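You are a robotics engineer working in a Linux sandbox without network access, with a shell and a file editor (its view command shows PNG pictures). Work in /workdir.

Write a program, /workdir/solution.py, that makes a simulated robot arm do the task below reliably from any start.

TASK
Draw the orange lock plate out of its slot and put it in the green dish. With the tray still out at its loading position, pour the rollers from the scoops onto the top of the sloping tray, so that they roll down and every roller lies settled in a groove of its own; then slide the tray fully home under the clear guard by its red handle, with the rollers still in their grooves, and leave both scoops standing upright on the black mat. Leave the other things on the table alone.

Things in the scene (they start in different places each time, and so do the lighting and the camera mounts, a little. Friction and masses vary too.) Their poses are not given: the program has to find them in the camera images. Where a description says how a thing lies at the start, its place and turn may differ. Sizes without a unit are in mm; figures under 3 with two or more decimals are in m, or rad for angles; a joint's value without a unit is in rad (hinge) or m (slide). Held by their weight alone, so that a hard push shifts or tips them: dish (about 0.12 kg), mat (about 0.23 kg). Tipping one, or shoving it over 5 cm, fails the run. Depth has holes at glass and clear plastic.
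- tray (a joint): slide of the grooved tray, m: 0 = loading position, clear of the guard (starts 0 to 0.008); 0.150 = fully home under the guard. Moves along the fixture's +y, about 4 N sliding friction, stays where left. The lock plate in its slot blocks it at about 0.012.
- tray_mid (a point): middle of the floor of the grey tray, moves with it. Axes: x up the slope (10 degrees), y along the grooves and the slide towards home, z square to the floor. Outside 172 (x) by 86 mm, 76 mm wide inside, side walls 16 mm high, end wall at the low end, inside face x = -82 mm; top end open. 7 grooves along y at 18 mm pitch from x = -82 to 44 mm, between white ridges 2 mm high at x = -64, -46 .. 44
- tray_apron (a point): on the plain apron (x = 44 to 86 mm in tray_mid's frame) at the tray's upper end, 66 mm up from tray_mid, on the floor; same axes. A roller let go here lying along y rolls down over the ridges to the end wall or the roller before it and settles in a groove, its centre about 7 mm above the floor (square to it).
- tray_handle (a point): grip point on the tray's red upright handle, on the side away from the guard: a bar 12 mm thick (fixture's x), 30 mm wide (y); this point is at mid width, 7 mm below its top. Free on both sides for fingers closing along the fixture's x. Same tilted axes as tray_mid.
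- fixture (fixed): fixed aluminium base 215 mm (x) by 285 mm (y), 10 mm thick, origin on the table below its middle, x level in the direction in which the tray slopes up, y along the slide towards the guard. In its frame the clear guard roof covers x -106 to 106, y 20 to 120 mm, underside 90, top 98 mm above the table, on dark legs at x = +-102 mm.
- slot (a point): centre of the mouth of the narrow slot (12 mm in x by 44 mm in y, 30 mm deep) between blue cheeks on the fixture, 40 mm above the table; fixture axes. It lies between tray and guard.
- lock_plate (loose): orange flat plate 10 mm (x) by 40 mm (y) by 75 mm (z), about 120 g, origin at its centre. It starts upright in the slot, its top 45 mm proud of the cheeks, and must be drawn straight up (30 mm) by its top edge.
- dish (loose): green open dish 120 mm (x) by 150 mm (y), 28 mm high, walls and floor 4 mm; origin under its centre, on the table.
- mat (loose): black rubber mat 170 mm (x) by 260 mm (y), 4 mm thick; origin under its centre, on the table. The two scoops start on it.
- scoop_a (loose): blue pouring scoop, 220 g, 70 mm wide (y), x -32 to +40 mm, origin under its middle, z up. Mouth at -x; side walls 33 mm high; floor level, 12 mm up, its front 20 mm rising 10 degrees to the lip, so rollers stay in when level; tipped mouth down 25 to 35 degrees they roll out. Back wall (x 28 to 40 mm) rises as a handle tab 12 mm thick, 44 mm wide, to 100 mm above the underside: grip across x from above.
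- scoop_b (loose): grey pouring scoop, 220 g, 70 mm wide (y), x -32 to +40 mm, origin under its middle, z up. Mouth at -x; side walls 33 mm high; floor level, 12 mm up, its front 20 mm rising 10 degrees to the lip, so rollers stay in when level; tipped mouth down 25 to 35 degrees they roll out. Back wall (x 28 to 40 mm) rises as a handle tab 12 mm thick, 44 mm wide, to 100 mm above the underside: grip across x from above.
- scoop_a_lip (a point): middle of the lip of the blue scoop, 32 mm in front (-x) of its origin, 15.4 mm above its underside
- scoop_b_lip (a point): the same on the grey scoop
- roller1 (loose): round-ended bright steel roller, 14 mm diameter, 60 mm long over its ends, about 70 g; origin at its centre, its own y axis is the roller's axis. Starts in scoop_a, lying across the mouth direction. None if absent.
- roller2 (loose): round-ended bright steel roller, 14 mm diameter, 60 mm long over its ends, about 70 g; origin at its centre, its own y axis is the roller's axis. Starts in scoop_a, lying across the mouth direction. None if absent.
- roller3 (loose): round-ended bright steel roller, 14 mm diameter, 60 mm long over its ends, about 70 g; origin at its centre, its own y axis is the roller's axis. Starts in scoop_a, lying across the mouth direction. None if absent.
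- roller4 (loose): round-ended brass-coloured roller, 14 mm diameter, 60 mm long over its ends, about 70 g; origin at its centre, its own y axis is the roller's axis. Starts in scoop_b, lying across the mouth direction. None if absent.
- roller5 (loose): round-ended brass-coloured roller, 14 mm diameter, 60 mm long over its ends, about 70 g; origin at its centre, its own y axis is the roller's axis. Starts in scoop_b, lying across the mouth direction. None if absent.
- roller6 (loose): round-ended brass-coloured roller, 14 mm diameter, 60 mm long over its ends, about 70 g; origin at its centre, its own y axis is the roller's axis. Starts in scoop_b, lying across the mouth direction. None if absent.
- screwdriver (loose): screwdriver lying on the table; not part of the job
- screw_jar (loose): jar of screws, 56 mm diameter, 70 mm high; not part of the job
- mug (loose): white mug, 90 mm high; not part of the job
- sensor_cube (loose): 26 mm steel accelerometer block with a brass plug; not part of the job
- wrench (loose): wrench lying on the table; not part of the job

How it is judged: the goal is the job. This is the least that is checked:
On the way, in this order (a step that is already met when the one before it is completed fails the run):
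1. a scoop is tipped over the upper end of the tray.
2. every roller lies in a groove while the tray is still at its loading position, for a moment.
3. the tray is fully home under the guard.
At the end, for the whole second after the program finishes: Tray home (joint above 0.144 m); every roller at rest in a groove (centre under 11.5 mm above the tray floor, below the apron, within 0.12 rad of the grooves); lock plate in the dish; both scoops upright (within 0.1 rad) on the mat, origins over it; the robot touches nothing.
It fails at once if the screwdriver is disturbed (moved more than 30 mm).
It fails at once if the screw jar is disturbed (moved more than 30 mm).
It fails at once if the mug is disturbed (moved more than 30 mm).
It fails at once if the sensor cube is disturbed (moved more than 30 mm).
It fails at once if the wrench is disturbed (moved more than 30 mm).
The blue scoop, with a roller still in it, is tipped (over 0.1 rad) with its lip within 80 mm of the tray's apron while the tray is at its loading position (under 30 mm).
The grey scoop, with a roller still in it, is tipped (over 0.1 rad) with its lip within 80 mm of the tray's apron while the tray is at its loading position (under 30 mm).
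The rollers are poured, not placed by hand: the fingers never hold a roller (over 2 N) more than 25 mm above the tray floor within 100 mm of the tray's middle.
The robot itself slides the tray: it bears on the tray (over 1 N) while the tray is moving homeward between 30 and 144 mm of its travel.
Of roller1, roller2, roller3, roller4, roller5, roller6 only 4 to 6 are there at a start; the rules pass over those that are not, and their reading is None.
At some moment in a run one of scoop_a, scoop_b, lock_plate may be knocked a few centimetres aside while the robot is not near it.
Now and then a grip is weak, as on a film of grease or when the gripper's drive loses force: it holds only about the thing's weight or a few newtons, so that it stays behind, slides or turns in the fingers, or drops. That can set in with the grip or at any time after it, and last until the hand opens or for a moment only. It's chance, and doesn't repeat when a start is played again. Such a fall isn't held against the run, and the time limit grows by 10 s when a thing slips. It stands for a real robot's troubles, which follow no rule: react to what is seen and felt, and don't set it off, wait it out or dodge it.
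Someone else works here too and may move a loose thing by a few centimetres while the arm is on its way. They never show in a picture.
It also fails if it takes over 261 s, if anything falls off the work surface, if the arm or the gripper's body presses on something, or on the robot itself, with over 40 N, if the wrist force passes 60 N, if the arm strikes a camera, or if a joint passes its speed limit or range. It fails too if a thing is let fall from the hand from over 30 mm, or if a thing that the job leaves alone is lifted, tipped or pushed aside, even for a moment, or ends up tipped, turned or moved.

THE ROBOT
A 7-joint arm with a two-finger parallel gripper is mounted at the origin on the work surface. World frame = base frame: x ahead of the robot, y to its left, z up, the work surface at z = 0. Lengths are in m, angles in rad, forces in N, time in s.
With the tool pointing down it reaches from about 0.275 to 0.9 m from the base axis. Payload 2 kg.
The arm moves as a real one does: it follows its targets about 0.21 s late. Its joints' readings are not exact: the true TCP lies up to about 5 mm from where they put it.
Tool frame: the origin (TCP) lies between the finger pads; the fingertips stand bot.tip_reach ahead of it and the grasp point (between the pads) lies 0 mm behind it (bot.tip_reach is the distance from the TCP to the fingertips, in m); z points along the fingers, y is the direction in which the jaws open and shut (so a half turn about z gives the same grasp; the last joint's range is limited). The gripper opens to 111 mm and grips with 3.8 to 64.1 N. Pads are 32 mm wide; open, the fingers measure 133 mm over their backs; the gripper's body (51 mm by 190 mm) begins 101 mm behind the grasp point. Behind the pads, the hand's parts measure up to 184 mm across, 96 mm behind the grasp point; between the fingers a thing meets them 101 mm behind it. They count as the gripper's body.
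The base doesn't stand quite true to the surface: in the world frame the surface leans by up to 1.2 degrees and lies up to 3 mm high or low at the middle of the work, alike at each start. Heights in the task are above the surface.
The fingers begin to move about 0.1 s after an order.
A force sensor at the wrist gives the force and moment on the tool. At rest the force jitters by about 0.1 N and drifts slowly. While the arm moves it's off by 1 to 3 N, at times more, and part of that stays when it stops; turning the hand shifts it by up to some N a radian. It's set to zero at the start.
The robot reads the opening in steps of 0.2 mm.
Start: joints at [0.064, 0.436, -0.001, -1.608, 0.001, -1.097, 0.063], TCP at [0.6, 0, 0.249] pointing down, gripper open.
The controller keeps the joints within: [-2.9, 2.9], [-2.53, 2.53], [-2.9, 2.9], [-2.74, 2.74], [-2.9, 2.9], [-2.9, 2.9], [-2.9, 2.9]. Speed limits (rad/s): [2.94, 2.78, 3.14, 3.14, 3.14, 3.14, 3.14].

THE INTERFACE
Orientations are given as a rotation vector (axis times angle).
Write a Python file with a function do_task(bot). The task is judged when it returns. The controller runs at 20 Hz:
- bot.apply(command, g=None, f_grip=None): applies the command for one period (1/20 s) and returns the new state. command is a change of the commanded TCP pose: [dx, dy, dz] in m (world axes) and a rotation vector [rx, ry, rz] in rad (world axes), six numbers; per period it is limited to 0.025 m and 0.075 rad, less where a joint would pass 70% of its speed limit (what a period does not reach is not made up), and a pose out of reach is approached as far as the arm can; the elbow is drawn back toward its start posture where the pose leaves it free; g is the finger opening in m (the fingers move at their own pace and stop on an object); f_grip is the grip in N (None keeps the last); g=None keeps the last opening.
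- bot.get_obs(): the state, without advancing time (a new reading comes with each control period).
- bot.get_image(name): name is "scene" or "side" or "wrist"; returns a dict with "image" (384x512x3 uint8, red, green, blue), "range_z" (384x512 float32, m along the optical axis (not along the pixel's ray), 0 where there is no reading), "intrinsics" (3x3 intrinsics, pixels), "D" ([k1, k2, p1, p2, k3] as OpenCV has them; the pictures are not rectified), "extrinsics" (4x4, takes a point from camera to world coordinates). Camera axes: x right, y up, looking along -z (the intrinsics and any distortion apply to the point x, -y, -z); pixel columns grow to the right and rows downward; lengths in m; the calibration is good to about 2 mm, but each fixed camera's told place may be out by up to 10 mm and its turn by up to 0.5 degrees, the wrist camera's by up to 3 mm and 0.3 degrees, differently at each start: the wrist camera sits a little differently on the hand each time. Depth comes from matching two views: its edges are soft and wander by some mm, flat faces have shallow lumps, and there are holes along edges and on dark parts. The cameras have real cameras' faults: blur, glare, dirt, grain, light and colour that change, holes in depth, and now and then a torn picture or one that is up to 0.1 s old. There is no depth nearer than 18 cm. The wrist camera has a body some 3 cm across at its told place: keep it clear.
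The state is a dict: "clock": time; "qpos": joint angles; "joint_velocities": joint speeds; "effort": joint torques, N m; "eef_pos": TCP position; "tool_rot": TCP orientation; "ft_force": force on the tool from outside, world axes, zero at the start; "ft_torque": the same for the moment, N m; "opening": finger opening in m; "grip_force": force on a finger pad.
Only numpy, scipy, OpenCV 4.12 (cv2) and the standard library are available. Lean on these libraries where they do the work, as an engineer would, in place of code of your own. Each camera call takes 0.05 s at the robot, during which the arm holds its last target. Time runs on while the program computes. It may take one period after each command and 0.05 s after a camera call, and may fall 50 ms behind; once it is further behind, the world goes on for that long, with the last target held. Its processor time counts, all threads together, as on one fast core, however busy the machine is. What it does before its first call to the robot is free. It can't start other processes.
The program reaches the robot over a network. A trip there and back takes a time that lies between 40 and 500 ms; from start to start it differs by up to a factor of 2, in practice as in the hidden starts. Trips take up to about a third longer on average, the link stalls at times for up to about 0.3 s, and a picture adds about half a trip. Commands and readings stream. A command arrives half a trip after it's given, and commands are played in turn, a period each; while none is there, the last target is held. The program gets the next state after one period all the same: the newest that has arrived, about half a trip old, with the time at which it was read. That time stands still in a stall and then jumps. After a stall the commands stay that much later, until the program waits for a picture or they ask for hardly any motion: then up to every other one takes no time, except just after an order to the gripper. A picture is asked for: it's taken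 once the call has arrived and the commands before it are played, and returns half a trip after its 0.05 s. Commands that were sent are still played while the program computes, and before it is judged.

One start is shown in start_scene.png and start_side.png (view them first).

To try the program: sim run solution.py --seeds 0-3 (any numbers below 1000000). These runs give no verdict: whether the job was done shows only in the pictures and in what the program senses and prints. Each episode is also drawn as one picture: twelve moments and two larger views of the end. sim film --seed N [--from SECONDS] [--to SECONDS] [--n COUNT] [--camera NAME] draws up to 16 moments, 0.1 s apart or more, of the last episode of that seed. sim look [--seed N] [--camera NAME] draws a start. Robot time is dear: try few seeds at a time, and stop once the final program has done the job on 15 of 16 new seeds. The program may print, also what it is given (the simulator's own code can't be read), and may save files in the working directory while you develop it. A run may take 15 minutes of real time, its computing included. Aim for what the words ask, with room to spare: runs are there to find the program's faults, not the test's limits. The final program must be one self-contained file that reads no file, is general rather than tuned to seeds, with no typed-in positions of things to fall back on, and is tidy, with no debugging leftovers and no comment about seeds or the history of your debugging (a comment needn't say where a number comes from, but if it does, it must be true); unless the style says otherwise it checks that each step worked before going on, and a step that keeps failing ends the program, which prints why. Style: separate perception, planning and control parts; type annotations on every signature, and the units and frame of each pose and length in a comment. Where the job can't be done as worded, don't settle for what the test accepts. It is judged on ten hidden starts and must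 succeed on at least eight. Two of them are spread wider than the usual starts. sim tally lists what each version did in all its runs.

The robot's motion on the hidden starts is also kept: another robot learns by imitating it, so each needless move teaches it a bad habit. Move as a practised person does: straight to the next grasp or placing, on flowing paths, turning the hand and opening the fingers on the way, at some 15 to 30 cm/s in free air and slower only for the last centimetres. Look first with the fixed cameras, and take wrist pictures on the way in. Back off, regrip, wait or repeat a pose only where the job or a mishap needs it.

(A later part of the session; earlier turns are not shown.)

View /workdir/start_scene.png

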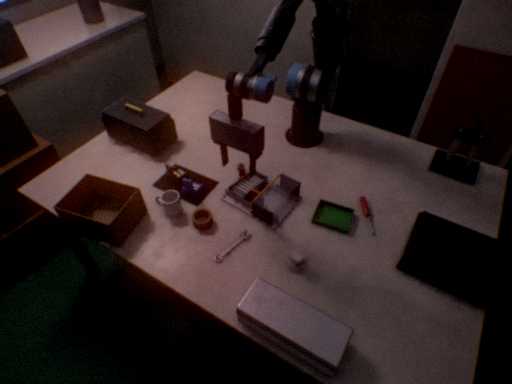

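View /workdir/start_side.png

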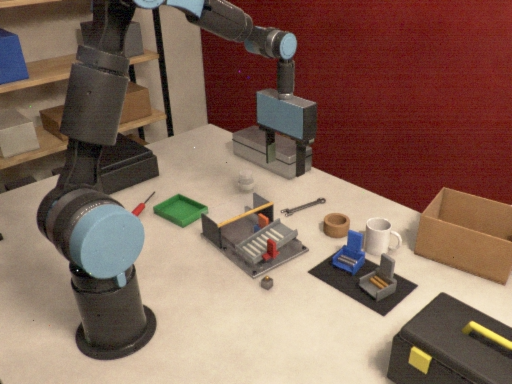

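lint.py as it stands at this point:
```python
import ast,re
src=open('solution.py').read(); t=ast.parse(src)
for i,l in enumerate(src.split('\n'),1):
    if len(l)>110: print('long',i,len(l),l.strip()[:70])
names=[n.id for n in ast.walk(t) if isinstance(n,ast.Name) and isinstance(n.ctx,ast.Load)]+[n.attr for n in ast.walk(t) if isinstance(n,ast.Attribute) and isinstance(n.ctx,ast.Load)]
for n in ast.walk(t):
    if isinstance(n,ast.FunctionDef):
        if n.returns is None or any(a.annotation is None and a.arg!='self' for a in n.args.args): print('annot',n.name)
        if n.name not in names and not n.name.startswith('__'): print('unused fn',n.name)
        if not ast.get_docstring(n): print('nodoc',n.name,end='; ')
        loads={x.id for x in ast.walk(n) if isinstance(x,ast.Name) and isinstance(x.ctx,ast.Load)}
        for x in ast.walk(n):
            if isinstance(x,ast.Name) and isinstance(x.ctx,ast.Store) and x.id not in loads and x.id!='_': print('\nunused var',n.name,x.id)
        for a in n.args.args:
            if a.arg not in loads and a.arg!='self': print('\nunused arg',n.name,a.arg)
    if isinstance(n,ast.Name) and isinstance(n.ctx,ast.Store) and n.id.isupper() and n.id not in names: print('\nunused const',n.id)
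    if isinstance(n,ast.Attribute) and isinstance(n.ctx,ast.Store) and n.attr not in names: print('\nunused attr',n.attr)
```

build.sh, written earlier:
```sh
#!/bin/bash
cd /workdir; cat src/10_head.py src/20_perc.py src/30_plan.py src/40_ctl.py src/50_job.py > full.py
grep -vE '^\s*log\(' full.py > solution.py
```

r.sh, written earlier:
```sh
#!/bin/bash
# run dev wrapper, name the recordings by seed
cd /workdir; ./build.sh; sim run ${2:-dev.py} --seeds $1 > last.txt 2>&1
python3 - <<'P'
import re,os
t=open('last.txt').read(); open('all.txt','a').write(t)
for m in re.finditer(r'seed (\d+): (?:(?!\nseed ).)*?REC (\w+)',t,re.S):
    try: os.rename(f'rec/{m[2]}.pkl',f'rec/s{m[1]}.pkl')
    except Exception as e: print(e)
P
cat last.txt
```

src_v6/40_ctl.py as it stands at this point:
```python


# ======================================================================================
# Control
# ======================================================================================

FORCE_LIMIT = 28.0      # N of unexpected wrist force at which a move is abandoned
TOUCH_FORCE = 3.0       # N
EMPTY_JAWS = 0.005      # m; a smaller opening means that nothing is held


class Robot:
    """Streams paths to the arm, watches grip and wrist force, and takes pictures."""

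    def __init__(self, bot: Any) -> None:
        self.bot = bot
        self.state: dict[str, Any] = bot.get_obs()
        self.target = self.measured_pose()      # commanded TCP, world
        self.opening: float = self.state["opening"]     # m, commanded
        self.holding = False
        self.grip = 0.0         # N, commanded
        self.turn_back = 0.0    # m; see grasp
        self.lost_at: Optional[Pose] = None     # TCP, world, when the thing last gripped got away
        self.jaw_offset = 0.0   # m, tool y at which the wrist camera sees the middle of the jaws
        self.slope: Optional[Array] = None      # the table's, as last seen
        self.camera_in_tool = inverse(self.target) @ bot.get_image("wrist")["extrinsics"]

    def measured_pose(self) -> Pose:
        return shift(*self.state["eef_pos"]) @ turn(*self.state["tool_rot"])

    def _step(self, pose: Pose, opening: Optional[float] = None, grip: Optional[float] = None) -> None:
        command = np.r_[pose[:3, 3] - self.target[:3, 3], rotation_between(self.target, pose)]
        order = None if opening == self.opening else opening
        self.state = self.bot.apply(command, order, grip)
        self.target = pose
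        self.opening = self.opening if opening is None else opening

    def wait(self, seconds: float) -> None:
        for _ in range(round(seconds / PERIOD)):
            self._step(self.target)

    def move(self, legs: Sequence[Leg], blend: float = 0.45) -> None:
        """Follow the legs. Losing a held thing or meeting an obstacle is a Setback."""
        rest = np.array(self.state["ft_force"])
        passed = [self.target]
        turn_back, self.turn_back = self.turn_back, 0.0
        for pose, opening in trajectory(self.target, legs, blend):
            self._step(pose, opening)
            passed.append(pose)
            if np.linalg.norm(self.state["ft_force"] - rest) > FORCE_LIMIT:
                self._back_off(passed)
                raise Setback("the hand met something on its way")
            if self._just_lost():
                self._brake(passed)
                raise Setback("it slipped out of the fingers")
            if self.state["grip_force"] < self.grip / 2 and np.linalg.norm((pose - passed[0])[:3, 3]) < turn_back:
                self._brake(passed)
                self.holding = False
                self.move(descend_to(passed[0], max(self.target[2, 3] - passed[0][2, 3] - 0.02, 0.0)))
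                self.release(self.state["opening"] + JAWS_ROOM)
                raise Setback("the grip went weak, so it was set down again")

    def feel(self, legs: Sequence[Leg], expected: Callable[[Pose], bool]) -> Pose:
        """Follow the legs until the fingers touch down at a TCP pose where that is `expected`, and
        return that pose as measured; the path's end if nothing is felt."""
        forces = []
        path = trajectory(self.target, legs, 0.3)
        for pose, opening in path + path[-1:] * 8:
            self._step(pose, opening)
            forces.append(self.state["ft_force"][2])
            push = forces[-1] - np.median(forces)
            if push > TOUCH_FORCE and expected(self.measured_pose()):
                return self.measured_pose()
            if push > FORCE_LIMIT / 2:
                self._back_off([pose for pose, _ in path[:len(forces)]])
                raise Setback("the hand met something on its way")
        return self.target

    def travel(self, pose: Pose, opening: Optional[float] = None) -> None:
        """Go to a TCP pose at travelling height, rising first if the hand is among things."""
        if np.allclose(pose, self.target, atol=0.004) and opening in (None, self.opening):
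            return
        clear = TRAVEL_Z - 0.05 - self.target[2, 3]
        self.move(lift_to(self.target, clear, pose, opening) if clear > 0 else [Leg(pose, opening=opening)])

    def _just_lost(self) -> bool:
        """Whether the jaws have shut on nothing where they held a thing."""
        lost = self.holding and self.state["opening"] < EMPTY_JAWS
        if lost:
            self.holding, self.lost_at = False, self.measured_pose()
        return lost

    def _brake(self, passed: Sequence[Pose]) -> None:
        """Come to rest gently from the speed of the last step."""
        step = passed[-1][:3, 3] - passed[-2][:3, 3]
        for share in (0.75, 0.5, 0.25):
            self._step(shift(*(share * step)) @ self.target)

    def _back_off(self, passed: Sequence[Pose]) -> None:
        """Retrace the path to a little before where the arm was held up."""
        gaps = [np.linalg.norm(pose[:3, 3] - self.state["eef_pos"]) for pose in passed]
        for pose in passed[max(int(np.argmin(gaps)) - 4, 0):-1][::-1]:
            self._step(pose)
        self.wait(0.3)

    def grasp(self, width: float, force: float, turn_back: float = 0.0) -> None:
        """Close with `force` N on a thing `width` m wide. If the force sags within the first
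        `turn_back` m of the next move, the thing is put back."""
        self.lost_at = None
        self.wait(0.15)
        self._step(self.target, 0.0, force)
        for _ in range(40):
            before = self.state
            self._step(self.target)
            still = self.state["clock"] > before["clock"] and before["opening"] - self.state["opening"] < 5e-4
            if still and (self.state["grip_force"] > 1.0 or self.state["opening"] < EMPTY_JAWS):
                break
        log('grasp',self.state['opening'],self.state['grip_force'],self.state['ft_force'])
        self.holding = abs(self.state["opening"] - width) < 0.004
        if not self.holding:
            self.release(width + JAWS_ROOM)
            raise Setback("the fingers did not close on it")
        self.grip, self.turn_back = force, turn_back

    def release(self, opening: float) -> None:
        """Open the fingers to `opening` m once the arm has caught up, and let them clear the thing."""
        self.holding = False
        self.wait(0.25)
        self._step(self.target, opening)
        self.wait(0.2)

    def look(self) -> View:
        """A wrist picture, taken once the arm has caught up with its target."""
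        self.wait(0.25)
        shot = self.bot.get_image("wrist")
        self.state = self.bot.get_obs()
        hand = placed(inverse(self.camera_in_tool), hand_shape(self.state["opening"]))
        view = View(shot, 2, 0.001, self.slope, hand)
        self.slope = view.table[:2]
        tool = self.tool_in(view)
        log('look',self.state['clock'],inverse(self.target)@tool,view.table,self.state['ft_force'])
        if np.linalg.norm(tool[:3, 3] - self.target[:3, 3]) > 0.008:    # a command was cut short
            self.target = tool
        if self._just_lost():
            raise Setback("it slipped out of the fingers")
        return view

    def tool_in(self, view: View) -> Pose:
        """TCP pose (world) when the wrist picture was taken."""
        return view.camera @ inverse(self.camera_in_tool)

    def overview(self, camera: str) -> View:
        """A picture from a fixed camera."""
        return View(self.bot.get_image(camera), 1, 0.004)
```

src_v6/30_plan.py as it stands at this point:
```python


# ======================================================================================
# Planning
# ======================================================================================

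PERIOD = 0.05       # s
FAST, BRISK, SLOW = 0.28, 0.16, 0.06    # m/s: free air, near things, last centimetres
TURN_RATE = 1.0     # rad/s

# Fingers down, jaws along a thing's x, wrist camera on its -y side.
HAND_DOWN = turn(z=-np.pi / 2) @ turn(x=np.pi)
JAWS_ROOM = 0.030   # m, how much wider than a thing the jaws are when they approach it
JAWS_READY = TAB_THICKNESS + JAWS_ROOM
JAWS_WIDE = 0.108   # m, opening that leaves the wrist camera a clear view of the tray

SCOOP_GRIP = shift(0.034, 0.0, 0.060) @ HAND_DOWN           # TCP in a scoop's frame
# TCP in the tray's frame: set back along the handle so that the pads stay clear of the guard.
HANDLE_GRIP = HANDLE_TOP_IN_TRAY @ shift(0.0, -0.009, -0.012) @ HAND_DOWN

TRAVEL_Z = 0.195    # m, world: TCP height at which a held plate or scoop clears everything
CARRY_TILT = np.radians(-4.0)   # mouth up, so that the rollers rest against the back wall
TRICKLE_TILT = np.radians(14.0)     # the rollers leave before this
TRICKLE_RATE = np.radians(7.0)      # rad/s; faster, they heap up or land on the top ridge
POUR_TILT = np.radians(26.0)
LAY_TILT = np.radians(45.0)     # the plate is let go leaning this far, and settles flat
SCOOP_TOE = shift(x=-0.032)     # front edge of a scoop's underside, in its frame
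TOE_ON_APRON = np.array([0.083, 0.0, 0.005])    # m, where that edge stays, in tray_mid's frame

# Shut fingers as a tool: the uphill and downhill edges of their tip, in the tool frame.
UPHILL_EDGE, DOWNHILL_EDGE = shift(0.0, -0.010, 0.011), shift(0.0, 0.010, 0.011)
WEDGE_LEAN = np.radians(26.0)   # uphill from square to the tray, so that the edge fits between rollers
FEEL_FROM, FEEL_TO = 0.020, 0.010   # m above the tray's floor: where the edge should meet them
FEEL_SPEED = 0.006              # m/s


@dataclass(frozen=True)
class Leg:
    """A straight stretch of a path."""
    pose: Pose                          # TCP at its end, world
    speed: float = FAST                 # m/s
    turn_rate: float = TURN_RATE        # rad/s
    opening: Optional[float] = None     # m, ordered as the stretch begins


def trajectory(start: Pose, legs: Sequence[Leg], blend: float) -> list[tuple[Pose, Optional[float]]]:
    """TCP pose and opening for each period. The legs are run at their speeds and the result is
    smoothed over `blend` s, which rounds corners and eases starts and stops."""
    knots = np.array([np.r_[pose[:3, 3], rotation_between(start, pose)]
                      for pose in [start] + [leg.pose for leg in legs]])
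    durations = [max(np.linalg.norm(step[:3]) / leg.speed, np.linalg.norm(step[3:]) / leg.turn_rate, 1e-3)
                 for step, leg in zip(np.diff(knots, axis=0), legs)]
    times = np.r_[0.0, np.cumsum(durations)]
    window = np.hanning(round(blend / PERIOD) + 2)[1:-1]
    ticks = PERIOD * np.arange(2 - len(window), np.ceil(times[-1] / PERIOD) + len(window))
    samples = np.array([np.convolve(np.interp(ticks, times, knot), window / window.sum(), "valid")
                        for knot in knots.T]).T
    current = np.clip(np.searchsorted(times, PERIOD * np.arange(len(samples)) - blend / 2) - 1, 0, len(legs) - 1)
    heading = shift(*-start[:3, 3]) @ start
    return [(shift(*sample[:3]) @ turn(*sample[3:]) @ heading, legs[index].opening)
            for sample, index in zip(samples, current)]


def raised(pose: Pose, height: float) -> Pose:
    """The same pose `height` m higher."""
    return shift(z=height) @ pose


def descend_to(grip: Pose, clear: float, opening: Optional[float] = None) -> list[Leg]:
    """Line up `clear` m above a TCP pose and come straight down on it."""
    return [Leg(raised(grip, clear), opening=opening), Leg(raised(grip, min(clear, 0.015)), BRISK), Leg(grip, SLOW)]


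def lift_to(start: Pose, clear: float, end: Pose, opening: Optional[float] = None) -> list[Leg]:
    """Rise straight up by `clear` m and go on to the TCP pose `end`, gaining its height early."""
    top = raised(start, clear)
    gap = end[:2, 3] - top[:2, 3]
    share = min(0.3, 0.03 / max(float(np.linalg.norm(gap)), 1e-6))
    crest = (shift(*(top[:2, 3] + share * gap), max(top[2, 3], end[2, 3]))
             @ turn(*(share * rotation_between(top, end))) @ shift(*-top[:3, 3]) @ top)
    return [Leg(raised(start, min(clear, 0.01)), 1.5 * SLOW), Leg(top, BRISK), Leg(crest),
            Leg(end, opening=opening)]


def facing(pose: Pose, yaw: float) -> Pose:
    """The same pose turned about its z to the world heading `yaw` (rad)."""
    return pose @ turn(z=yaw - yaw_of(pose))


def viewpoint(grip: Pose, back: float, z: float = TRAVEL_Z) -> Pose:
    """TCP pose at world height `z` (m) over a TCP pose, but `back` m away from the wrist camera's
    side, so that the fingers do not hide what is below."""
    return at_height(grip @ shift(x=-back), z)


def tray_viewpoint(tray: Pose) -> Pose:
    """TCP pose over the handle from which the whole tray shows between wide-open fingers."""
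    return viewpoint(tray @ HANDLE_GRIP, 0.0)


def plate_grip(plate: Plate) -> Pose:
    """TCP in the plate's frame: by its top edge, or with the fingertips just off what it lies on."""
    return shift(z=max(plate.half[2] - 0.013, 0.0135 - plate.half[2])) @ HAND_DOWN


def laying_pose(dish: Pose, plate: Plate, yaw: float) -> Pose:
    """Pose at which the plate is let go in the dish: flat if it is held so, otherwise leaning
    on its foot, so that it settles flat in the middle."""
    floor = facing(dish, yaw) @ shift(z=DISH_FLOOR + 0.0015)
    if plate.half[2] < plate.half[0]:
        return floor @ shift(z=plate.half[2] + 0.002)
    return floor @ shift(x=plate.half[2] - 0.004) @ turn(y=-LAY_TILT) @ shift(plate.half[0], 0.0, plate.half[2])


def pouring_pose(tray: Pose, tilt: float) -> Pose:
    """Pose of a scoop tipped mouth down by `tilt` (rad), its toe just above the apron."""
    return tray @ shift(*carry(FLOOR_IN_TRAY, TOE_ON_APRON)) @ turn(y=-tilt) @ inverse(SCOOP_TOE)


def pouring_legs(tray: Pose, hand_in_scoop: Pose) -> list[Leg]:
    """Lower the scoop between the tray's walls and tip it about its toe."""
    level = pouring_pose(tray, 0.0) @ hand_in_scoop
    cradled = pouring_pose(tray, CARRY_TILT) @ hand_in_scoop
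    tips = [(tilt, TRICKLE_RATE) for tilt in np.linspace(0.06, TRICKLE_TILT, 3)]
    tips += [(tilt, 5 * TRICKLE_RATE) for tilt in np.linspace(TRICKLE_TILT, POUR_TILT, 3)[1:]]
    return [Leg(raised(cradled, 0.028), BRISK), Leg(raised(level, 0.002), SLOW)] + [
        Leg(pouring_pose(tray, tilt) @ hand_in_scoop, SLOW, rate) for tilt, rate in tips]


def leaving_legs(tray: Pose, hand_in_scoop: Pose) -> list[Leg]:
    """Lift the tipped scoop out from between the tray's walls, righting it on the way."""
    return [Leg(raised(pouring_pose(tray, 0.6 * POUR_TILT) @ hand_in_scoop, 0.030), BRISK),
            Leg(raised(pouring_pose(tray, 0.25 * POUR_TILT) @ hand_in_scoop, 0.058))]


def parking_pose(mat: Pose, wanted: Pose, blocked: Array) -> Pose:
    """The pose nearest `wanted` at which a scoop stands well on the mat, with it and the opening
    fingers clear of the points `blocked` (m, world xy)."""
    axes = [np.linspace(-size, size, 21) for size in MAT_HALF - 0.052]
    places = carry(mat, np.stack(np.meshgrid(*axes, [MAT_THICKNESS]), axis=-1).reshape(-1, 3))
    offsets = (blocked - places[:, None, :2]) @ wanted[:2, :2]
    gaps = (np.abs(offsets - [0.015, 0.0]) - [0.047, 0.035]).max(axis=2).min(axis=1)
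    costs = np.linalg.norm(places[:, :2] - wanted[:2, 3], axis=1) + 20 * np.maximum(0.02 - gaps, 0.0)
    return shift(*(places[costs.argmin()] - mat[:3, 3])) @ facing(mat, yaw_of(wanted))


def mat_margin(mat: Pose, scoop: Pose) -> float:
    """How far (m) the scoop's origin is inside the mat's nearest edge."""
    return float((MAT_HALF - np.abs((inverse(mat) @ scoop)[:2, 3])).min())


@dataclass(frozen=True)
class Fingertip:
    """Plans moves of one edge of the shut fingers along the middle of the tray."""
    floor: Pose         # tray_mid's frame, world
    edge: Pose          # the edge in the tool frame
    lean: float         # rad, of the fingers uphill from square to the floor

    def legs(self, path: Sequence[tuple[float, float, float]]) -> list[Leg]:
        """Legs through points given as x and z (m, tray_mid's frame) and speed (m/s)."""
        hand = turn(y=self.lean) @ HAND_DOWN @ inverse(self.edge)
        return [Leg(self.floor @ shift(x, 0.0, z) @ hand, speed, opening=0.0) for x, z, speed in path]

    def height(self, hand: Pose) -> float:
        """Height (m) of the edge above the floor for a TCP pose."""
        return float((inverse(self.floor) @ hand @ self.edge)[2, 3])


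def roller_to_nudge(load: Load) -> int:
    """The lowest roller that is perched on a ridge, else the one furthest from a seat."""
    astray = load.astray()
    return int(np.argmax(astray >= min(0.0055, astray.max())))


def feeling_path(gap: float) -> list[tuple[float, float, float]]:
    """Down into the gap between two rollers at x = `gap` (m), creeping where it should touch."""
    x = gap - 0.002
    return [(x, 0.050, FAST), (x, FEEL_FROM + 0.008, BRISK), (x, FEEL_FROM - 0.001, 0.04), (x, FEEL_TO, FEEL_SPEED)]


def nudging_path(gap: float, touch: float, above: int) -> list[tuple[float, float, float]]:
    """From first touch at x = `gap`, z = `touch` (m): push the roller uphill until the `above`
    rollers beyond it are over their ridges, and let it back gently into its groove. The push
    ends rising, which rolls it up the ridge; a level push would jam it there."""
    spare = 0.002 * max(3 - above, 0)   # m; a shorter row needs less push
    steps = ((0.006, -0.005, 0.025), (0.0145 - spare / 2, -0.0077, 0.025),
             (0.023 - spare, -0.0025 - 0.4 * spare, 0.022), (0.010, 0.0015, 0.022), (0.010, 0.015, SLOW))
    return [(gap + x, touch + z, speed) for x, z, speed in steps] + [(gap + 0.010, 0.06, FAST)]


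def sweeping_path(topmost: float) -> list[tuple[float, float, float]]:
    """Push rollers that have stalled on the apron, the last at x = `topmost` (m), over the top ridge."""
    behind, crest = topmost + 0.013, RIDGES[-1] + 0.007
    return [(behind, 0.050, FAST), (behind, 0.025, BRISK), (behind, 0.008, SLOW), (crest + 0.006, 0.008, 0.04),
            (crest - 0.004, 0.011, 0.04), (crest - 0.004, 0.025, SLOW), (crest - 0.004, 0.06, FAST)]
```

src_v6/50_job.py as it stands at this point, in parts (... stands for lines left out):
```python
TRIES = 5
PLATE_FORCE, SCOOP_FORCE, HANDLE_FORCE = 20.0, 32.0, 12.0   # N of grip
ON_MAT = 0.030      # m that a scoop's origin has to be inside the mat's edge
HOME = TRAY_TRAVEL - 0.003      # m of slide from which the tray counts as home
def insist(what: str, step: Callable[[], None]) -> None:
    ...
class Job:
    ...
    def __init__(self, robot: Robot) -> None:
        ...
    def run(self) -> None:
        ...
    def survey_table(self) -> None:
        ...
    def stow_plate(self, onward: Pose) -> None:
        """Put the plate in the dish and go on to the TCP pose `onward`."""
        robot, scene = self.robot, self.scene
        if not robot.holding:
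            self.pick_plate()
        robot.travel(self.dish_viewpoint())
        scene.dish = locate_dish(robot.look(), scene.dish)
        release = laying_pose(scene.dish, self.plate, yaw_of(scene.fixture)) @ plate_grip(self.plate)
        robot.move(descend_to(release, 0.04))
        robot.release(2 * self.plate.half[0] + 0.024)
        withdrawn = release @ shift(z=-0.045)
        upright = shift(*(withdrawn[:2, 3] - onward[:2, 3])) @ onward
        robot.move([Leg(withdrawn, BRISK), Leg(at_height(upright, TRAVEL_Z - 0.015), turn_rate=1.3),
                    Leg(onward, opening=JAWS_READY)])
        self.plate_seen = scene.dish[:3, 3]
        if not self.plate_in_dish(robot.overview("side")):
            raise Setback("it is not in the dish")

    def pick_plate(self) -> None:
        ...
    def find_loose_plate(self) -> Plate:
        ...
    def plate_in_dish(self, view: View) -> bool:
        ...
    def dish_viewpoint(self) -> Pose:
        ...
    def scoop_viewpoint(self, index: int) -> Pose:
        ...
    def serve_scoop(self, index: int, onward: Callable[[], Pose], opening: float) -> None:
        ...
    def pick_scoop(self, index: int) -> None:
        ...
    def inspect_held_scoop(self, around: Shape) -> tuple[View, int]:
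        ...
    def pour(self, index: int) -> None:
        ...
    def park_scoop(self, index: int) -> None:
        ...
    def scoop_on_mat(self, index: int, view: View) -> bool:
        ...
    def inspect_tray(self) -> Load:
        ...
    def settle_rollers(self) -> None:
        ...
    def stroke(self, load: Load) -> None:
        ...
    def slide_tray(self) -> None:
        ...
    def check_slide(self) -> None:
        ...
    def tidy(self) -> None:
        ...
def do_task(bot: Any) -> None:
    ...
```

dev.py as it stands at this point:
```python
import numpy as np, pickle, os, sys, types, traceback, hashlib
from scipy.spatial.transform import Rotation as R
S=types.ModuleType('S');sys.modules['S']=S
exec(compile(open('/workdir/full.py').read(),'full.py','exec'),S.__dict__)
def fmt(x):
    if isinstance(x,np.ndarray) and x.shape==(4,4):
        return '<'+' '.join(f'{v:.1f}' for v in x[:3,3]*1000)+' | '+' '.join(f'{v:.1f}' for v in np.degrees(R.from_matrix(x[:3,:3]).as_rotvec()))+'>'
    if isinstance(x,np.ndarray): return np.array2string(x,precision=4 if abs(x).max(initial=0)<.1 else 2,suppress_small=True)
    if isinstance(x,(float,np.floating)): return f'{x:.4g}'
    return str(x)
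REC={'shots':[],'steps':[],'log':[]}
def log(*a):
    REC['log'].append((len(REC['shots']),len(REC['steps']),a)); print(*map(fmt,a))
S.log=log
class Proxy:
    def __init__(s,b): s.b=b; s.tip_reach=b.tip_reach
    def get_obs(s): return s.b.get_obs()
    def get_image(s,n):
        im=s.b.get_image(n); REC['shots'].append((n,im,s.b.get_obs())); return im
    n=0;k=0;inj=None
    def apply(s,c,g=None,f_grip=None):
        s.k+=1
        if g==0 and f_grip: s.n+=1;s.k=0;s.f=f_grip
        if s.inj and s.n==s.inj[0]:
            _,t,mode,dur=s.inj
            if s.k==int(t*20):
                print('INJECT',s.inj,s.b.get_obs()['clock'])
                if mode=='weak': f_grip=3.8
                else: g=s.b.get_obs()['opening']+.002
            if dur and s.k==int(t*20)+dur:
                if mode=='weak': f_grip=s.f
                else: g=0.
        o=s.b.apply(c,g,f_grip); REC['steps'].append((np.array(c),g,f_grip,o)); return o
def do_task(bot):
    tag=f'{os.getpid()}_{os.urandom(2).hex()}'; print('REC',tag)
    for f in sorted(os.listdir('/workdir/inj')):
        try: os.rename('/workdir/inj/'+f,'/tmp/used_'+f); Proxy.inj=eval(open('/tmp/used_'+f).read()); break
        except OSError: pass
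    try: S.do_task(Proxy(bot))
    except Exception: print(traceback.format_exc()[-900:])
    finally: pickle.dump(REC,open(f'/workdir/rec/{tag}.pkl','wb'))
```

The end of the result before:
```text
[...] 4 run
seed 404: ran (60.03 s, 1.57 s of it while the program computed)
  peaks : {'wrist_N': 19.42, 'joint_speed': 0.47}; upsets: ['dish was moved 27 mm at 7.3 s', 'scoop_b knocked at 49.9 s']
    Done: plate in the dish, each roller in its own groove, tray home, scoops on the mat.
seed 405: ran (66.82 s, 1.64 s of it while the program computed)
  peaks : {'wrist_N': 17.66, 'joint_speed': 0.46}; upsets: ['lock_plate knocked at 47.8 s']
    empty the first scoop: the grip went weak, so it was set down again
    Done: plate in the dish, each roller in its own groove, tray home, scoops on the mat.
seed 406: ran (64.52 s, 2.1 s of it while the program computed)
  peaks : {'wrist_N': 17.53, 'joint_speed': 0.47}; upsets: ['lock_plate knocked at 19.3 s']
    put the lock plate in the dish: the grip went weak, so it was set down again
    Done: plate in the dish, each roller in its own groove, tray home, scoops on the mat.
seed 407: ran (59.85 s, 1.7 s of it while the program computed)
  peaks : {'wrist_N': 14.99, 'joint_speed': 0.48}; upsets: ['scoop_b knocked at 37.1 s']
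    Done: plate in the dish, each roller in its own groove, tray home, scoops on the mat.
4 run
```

```bash
cd /workdir && sim film --seed 401 --from 15 --to 24 --n 12 --camera side; ./r.sh 401 >/dev/null; head -48 last.txt
```

```text
picture: /workdir/pics/part_9_401.png
seed 401: ran (43.15 s, 1.87 s of it while the program computed)
  peaks (forces smoothed over 0.04 s; joint_speed as a share of its limit): {'wrist_N': 34.47, 'joint_speed': 0.69}; upsets: ['dish was moved 19 mm at 7.2 s']
  printed:
    REC 27985_bb43
    survey fixture 0.3972
    survey dish 102.1 [0.61 0.27 0.02]
    survey mat 0.7339
    mat 0.9577 <10.0 -0.0 0.0 | 0.0 -0.0 0.0>
     spot scoop 0.5865 <6.0 -60.0 4.0 | -0.0 -0.0 0.0>
     spot scoop 0.5437 <-0.0 48.0 4.0 | -0.0 -0.0 0.0>
    look 3.2 <-0.0 -0.8 -0.7 | -0.0 0.1 -0.3> [-0.0067  0.0039 -0.0002] [ 3.41 -1.36  0.18]
    station 0.5329 0.9987 7.793e-05 <434.7 14.9 0.8 | 0.2 0.4 8.3> <-0.2 -79.0 44.9 | -0.0 0.0 0.0>
    slotted 142
    grasp 0.009975 14.99 [ 1.18  0.35 16.66]
    look 7.883 <1.7 0.6 -1.8 | 0.1 0.1 0.0> [-0.0064  0.0024  0.0005] [ 3.17 -1.47 -1.8 ]
    survey dish 162.4 [0.61 0.23 0.01]
    dish 0.8204 0.9992 <615.9 240.6 0.7 | 0.1 0.4 -10.9> <1.4 8.2 -0.0 | -0.0 0.0 -10.9>
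    lay <609.5 239.5 53.6 | 3.4 -44.6 7.8>
    in dish 1418
    look 13.7 <-1.3 -1.3 4.9 | 2.2 -0.1 -0.4> [-0.0068  0.0038 -0.0004] [ 3.34 -1.63 -0.02]
    scoop 0.651 0.9675 <542.6 -242.8 2.7 | 0.2 0.4 6.2> <-5.5 -8.3 -2.3 | -0.0 0.1 4.7> <-0.7 0.0 0.2 | 0.2 0.7 0.2>
    mat 0.9551 <0.0 -5.0 -2.3 | -0.0 0.1 0.0>
    in scoop 1024 2.896
     room 0.06167
    grasp 0.01277 31.86 [ 2.53  2.27 22.04]
    look 17.79 <2.1 -0.6 4.7 | 2.2 -0.0 -0.1> [-0.0075  0.0045 -0.0001] [ 3.48 -1.59 -3.9 ]
    held 0.9801 <-0.5 0.2 5.1 | 0.4 0.6 0.4>
    grip <-0.0 -0.1 -4.7 | -0.6 -0.4 -0.4> 31.84
    tray 0.9967 <-1.4 -0.2 -0.1 | -0.0 0.0 -0.0>
    askew False
    empty the first scoop: the hand met something on its way
    look 22.16 <-0.2 -0.8 5.1 | 2.3 -0.0 -0.3> [-0.0074  0.0044 -0.0001] [ 3.18 -1.37 -2.87]
    held 0.9855 <0.1 0.3 -0.3 | 0.2 -0.0 0.1>
    grip <-0.2 -0.2 -4.5 | -0.5 -0.6 -0.5> 32
    tray 0.9971 <0.3 -0.1 -0.0 | -0.0 0.0 -0.0>
    askew False
    look 27.42 <-2.5 -1.4 5.0 | 2.3 -0.0 -0.3> [-0.0071  0.0047 -0.0003] [ 3.25 -1.3  -1.8 ]
    held 0.9974 <-0.3 -0.2 0.1 | -0.7 1.4 -0.7>
    in scoop 1862 0
    park <-2.5 49.0 4.0 | 0.0 -0.0 6.2>
    empty the first scoop: the hand met something on its way
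    look 31.39 <1.1 -0.9 5.5 | 2.2 -0.1 -0.3> [-0.0072  0.0047 -0.0003] [ 3.08 -1.31 -2.  ]
    held 0.9776 <-0.9 -0.3 0.5 | -0.8 1.2 0.4>
    in scoop 1888 0
    park <-2.5 49.0 4.0 | 0.0 0.0 6.2>
    empty the first scoop: the hand met something on its way
    look 35.52 <1.4 -1.0 4.6 | 2.3 -0.1 -0.3> [-0.0071  0.0048 -0.0003] [ 3.43 -1.67 -2.26]
    held 0.9764 <-0.4 -0.1 -0.2 | -0.1 1.1 -0.1>
```

```bash
cd /workdir && python3 - <<'P'
import pickle,numpy as np
from dev import S,fmt
np.set_printoptions(precision=2,suppress=True,linewidth=200)
d=pickle.load(open('rec/s401.pkl','rb')); o=d['steps'][0][3]; T=S.shift(*o['eef_pos'])@S.turn(*o['tool_rot'])
for k,(c,g,f,o) in enumerate(d['steps']):
    p=T[:3,3]+c[:3]; T=S.turn(*c[3:])@T; T[:3,3]=p
    if 7.8<o['clock']<13.7 and k%2==0: print('%.2f'%o['clock'],fmt(S.inverse(T)@S.shift(*o['eef_pos'])@S.turn(*o['tool_rot'])),o['qpos'],'%.2f'%np.abs(o['joint_velocities']).max(),'%.3f %.3f'%(np.linalg.norm(c[:3]),np.linalg.norm(c[3:])))
P
grep -hE "^    look" all.txt | awk '{gsub(/[<>]/,""); r=sqrt($7*$7+$8*$8+$9*$9); p=sqrt($3*$3+$4*$4+$5*$5); printf "%.1f %.0f\n", r,p}' | sort -n | uniq -c | awk '{a[$2]+=$1; if($3>b[$2])b[$2]=$3} END{for(k in a) print k,a[k],b[k]}' | sort -n
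```

```text
8.02 <0.4 -0.2 -1.8 | -0.0 0.1 0.0> [ 0.47  0.6   0.   -1.46  0.   -1.08  1.9 ] 0.01 0.000 0.001
8.12 <-0.2 -0.5 -3.2 | -0.9 0.1 0.0> [ 0.47  0.6   0.   -1.46  0.   -1.08  1.9 ] 0.01 0.001 0.011
8.21 <-2.3 -1.8 -9.4 | -3.7 0.1 0.0> [ 0.47  0.6   0.   -1.46  0.   -1.08  1.9 ] 0.06 0.004 0.030
8.32 <-5.8 -5.8 -16.5 | -7.8 0.0 0.0> [ 0.47  0.6   0.   -1.48  0.   -1.05  1.9 ] 0.40 0.006 0.046
8.42 <-8.2 -10.3 -22.0 | -11.5 0.0 0.1> [ 0.48  0.59 -0.01 -1.52 -0.01 -0.99  1.91] 0.88 0.007 0.050
8.53 <-8.7 -14.7 -23.9 | -13.1 0.2 0.3> [ 0.51  0.57 -0.04 -1.6  -0.02 -0.87  1.92] 1.37 0.007 0.050
8.62 <-9.2 -18.9 -25.2 | -14.3 0.3 0.3> [ 0.55  0.55 -0.07 -1.68 -0.04 -0.73  1.95] 1.62 0.007 0.050
8.72 <-9.2 -22.3 -24.2 | -14.6 0.4 0.4> [ 0.6   0.54 -0.13 -1.78 -0.07 -0.56  1.99] 1.79 0.007 0.050
8.81 <-9.6 -26.2 -23.4 | -15.0 0.4 0.5> [ 0.67  0.55 -0.2  -1.86 -0.09 -0.39  2.03] 1.91 0.007 0.048
8.93 <-9.2 -26.4 -20.3 | -13.1 0.2 0.5> [ 0.77  0.59 -0.31 -1.96 -0.09 -0.16  2.07] 1.98 0.007 0.036
9.03 <-9.3 -24.7 -19.8 | -10.4 -0.1 0.4> [ 0.86  0.65 -0.41 -2.03 -0.06  0.04  2.09] 1.88 0.007 0.017
9.12 <-8.9 -21.3 -20.0 | -7.0 -0.2 0.2> [ 0.92  0.71 -0.46 -2.09 -0.01  0.2   2.09] 1.56 0.006 0.003
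9.22 <-7.2 -14.4 -16.6 | -3.7 -0.2 -0.2> [ 0.95  0.78 -0.49 -2.13  0.05  0.34  2.08] 1.02 0.004 0.000
9.32 <-4.4 -10.4 -13.2 | -2.0 -0.0 -0.3> [ 0.96  0.82 -0.49 -2.15  0.08  0.41  2.06] 0.61 0.002 0.000
9.42 <-2.1 -7.2 -9.0 | -1.0 0.0 -0.3> [ 0.95  0.84 -0.48 -2.15  0.11  0.46  2.05] 0.33 0.001 0.000
9.52 <-1.2 -4.6 -5.2 | -0.5 0.0 -0.2> [ 0.94  0.85 -0.46 -2.16  0.13  0.48  2.03] 0.18 0.000 0.000
9.62 <-0.5 -3.3 -2.6 | -0.2 0.0 -0.0> [ 0.93  0.85 -0.45 -2.16  0.15  0.5   2.02] 0.16 0.000 0.000
9.72 <0.2 -2.3 -1.2 | -0.1 0.1 0.0> [ 0.92  0.85 -0.44 -2.16  0.16  0.5   2.  ] 0.15 0.000 0.000
9.82 <0.4 -1.6 -0.4 | -0.0 0.1 0.0> [ 0.92  0.85 -0.43 -2.16  0.17  0.5   1.99] 0.14 0.000 0.000
9.92 <0.3 -1.7 -0.3 | 0.1 0.1 0.0> [ 0.91  0.85 -0.42 -2.16  0.18  0.51  1.97] 0.14 0.000 0.000
10.02 <-0.1 -1.7 -0.3 | 0.1 0.1 0.0> [ 0.91  0.84 -0.42 -2.16  0.19  0.51  1.96] 0.12 0.000 0.000
10.12 <-0.3 -1.6 -0.2 | 0.1 0.0 0.0> [ 0.9   0.84 -0.41 -2.16  0.2   0.51  1.95] 0.12 0.000 0.000
10.22 <-0.2 -1.3 2.4 | 0.1 0.1 0.0> [ 0.9   0.84 -0.4  -2.16  0.21  0.5   1.93] 0.11 0.002 0.000
10.32 <-0.0 -1.0 10.3 | 0.0 0.1 -0.0> [ 0.89  0.83 -0.4  -2.16  0.22  0.5   1.92] 0.11 0.005 0.000
10.42 <0.4 -0.4 22.2 | 0.2 0.1 -0.0> [ 0.89  0.83 -0.39 -2.16  0.22  0.5   1.91] 0.11 0.007 0.003
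10.52 <1.4 1.5 32.1 | 1.7 0.1 -0.2> [ 0.89  0.82 -0.39 -2.17  0.23  0.5   1.9 ] 0.16 0.007 0.019
10.62 <1.0 5.9 36.3 | 5.5 -0.1 -0.8> [ 0.9   0.8  -0.39 -2.18  0.24  0.48  1.89] 0.27 0.007 0.043
10.72 <0.6 11.2 37.6 | 10.9 -0.4 -1.7> [ 0.91  0.76 -0.4  -2.19  0.25  0.43  1.88] 0.78 0.008 0.061
10.82 <0.6 15.4 40.1 | 15.1 -0.6 -2.3> [ 0.92  0.71 -0.41 -2.17  0.24  0.32  1.87] 1.48 0.008 0.065
10.92 <-2.3 13.4 43.1 | 18.0 -1.0 -2.7> [ 0.91  0.66 -0.42 -2.12  0.22  0.15  1.87] 1.88 0.008 0.065
11.02 <-4.4 7.6 45.0 | 19.9 -1.3 -2.8> [ 0.88  0.61 -0.41 -2.04  0.2  -0.05  1.87] 2.07 0.008 0.063
11.12 <-10.3 2.4 44.3 | 19.7 -1.4 -2.7> [ 0.82  0.58 -0.38 -1.95  0.18 -0.26  1.86] 2.15 0.007 0.049
11.22 <-24.8 -1.1 37.6 | 16.6 -1.2 -2.3> [ 0.76  0.56 -0.34 -1.85  0.17 -0.47  1.86] 2.07 0.009 0.024
11.32 <-45.4 -3.3 26.2 | 11.6 -0.9 -1.5> [ 0.7   0.56 -0.31 -1.75  0.16 -0.66  1.85] 1.65 0.013 0.005
11.42 <-62.2 -4.5 16.2 | 7.2 -0.6 -0.9> [ 0.64  0.57 -0.27 -1.68  0.16 -0.8   1.83] 1.01 0.014 0.000
11.52 <-70.9 -4.0 11.5 | 4.4 -0.3 -0.6> [ 0.58  0.57 -0.26 -1.66  0.16 -0.87  1.81] 0.49 0.014 0.000
11.62 <-74.5 -3.1 9.5 | 3.1 -0.2 -0.4> [ 0.54  0.56 -0.25 -1.66  0.16 -0.9   1.77] 0.46 0.014 0.000
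11.72 <-76.3 -3.1 7.6 | 2.6 -0.2 -0.4> [ 0.49  0.55 -0.24 -1.67  0.15 -0.91  1.73] 0.46 0.014 0.000
11.82 <-77.0 -2.8 6.5 | 2.4 -0.2 -0.3> [ 0.44  0.53 -0.24 -1.68  0.15 -0.91  1.69] 0.48 0.014 0.000
11.91 <-79.6 -2.3 6.3 | 2.3 -0.2 -0.3> [ 0.4   0.52 -0.23 -1.69  0.15 -0.91  1.65] 0.49 0.014 0.000
12.01 <-79.8 -2.3 6.2 | 2.3 -0.2 -0.3> [ 0.35  0.52 -0.23 -1.7   0.15 -0.91  1.6 ] 0.50 0.014 0.000
12.12 <-77.5 -2.3 6.1 | 2.2 -0.2 -0.3> [ 0.3   0.51 -0.22 -1.71  0.14 -0.9   1.55] 0.52 0.014 0.000
12.22 <-77.6 -2.7 6.1 | 2.3 -0.2 -0.3> [ 0.24  0.5  -0.22 -1.71  0.14 -0.9   1.51] 0.52 0.014 0.000
12.32 <-77.6 -2.6 6.3 | 2.3 -0.2 -0.3> [ 0.19  0.5  -0.21 -1.71  0.14 -0.91  1.46] 0.53 0.014 0.000
12.42 <-77.7 -1.9 6.6 | 2.2 -0.2 -0.3> [ 0.14  0.5  -0.21 -1.71  0.14 -0.91  1.41] 0.53 0.014 0.000
12.52 <-77.7 -2.2 5.7 | 2.3 -0.2 -0.3> [ 0.08  0.5  -0.2  -1.7   0.14 -0.92  1.37] 0.53 0.014 0.000
12.62 <-76.9 -2.5 5.1 | 2.4 -0.1 -0.3> [ 0.03  0.51 -0.19 -1.69  0.13 -0.92  1.32] 0.54 0.013 0.000
12.72 <-70.6 -2.4 4.9 | 2.4 -0.1 -0.3> [-0.02  0.51 -0.19 -1.68  0.13 -0.93  1.28] 0.53 0.010 0.000
12.82 <-54.6 -2.1 4.3 | 2.4 -0.1 -0.3> [-0.07  0.52 -0.18 -1.66  0.13 -0.94  1.24] 0.51 0.004 0.000
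12.91 <-34.8 -1.5 3.8 | 2.4 -0.1 -0.2> [-0.12  0.53 -0.17 -1.64  0.13 -0.95  1.2 ] 0.43 0.001 0.000
13.37 <-2.7 -1.2 4.3 | 2.2 -0.1 -0.4> [-0.19  0.54 -0.15 -1.62  0.11 -0.96  1.16] 0.01 0.000 0.000
13.47 <-2.1 -1.2 4.5 | 2.2 -0.1 -0.4> [-0.19  0.54 -0.15 -1.62  0.11 -0.96  1.16] 0.01 0.000 0.000
13.57 <-1.6 -1.2 4.7 | 2.2 -0.1 -0.4> [-0.19  0.54 -0.15 -1.62  0.11 -0.96  1.16] 0.03 0.000 0.000
0.0 4 2
0.1 314 5
0.2 70 4
0.3 72 5
0.4 45 3
0.5 7 4
0.7 1 3
0.8 1 1
1.0 2 5
1.2 9 5
1.3 10 3
1.6 1 3
2.2 3 6
2.3 3 6
2.4 1 5
```

```bash
cd /workdir && cp final.txt final_b.txt && python3 - <<'P'
def sub(f,pairs):
    t=open(f).read()
    for a,b in pairs:
        assert t.count(a)==1,(f,a,t.count(a))
        t=t.replace(a,b)
    open(f,'w').write(t)
sub('src/40_ctl.py',[
('''        if np.linalg.norm(tool[:3, 3] - self.target[:3, 3]) > 0.008:    # a command was cut short
            self.target = tool
''','''        if (np.linalg.norm(tool[:3, 3] - self.target[:3, 3]) > 0.007
                or np.linalg.norm(rotation_between(tool, self.target)) > 0.011):
            # The controller has cut commands short and will not make them up.
            self.wait(0.3)
            self.target = self.measured_pose()
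            log('RESYNC')
'''),
])
sub('src/30_plan.py',[
("SCOOP_TOE = ","LAY_RATE = 0.8      # rad/s of leaning; the wrist's joints can turn twice as fast as the hand\nSCOOP_TOE = "),
('''def pouring_pose(''','''def laying_legs(release: Pose) -> list[Leg]:
    """Lean the plate on the way down to the TCP pose `release`."""
    return [Leg(raised(release, 0.04), turn_rate=LAY_RATE)] + descend_to(release, 0.04)[1:]


def withdrawing_legs(release: Pose, onward: Pose) -> list[Leg]:
    """Draw the fingers back off the laid plate, right the hand, and go on to the TCP pose `onward`."""
    withdrawn = release @ shift(z=-0.045)
    upright = shift(*withdrawn[:2, 3], TRAVEL_Z - 0.015) @ shift(*-onward[:3, 3]) @ onward
    return [Leg(withdrawn, BRISK), Leg(upright, turn_rate=LAY_RATE), Leg(onward, opening=JAWS_READY)]


def pouring_pose('''),
])
sub('src/50_job.py',[
("robot.move(descend_to(release, 0.04))","robot.move(laying_legs(release))"),
('''        withdrawn = release @ shift(z=-0.045)
        upright = shift(*(withdrawn[:2, 3] - onward[:2, 3])) @ onward
        robot.move([Leg(withdrawn, BRISK), Leg(at_height(upright, TRAVEL_Z - 0.015), turn_rate=1.3),
                    Leg(onward, opening=JAWS_READY)])
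''','''        robot.move(withdrawing_legs(release, onward))
'''),
])
P
./build.sh; python3 lint.py; echo
# check the re-sync by itself, with the leaning deliberately too fast
sed 's/^    try: S.do_task/    S.LAY_RATE=1.4\n    try: S.do_task/' dev.py > dev2.py; ./r.sh 401 dev2.py >/dev/null; grep -E "^seed|peaks|look|RESYNC|Done|Stop|:" last.txt | cut -c1-110
```

```text
unused fn do_task
nodoc __init__; nodoc __init__; nodoc __init__; 
seed 401: ran (54.28 s, 1.4 s of it while the program computed)
  peaks (forces smoothed over 0.04 s; joint_speed as a share of its limit): {'wrist_N': 23.59, 'joint_speed': 
  printed:
    look 2.742 <-0.0 -0.8 -0.7 | -0.0 0.1 -0.3> [-0.0067  0.0039 -0.0001] [ 3.45 -1.23  0.04]
    look 7.292 <1.7 0.7 -1.2 | -0.0 0.1 0.0> [-0.0064  0.0023  0.0006] [ 3.58 -1.19 -1.86]
    look 12.63 <-5.9 -2.6 -1.7 | -1.6 0.1 -0.5> [-0.0069  0.0043 -0.0003] [ 3.37 -1.61  0.12]
    RESYNC
    look 17.11 <3.0 0.8 -0.8 | 0.1 0.0 0.1> [-0.0075  0.0045 -0.0001] [ 3.   -1.2  -4.11]
    look 22.22 <-1.8 -0.3 -0.5 | 0.2 0.0 -0.0> [-0.0072  0.005  -0.0002] [ 3.23 -1.24 -1.92]
    look 26.39 <-0.9 -0.3 -1.2 | 0.1 0.0 -0.1> [-0.0071  0.0056 -0.0003] [ 3.32 -1.57 -0.6 ]
    look 30.93 <1.7 0.4 -1.2 | 0.1 0.0 0.0> [-0.0077  0.0049 -0.0001] [ 3.28 -1.78 -4.96]
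    look 36.49 <-2.4 -0.7 -0.7 | 0.1 0.0 -0.1> [-0.0071  0.0055 -0.0003] [ 3.22 -1.16 -2.48]
    look 41.22 <1.4 0.1 -0.3 | 0.0 0.0 0.1> [-0.0069  0.0057 -0.0003] [ 3.48 -1.73 -0.09]
    look 46.49 <-2.2 1.6 0.9 | -0.4 0.0 0.1> [-0.0068  0.0057 -0.0002] [ 3.45 -1.19 -0.42]
    look 52.3 <-0.1 0.2 0.8 | 0.1 -0.0 0.0> [-0.0067  0.0043 -0.0002] [ 3.45 -0.99 -0.31]
    Done: plate in the dish, each roller in its own groove, tray home, scoops on the mat.
seed 401 drawn, picture: /workdir/pics/film_101_401.png
```

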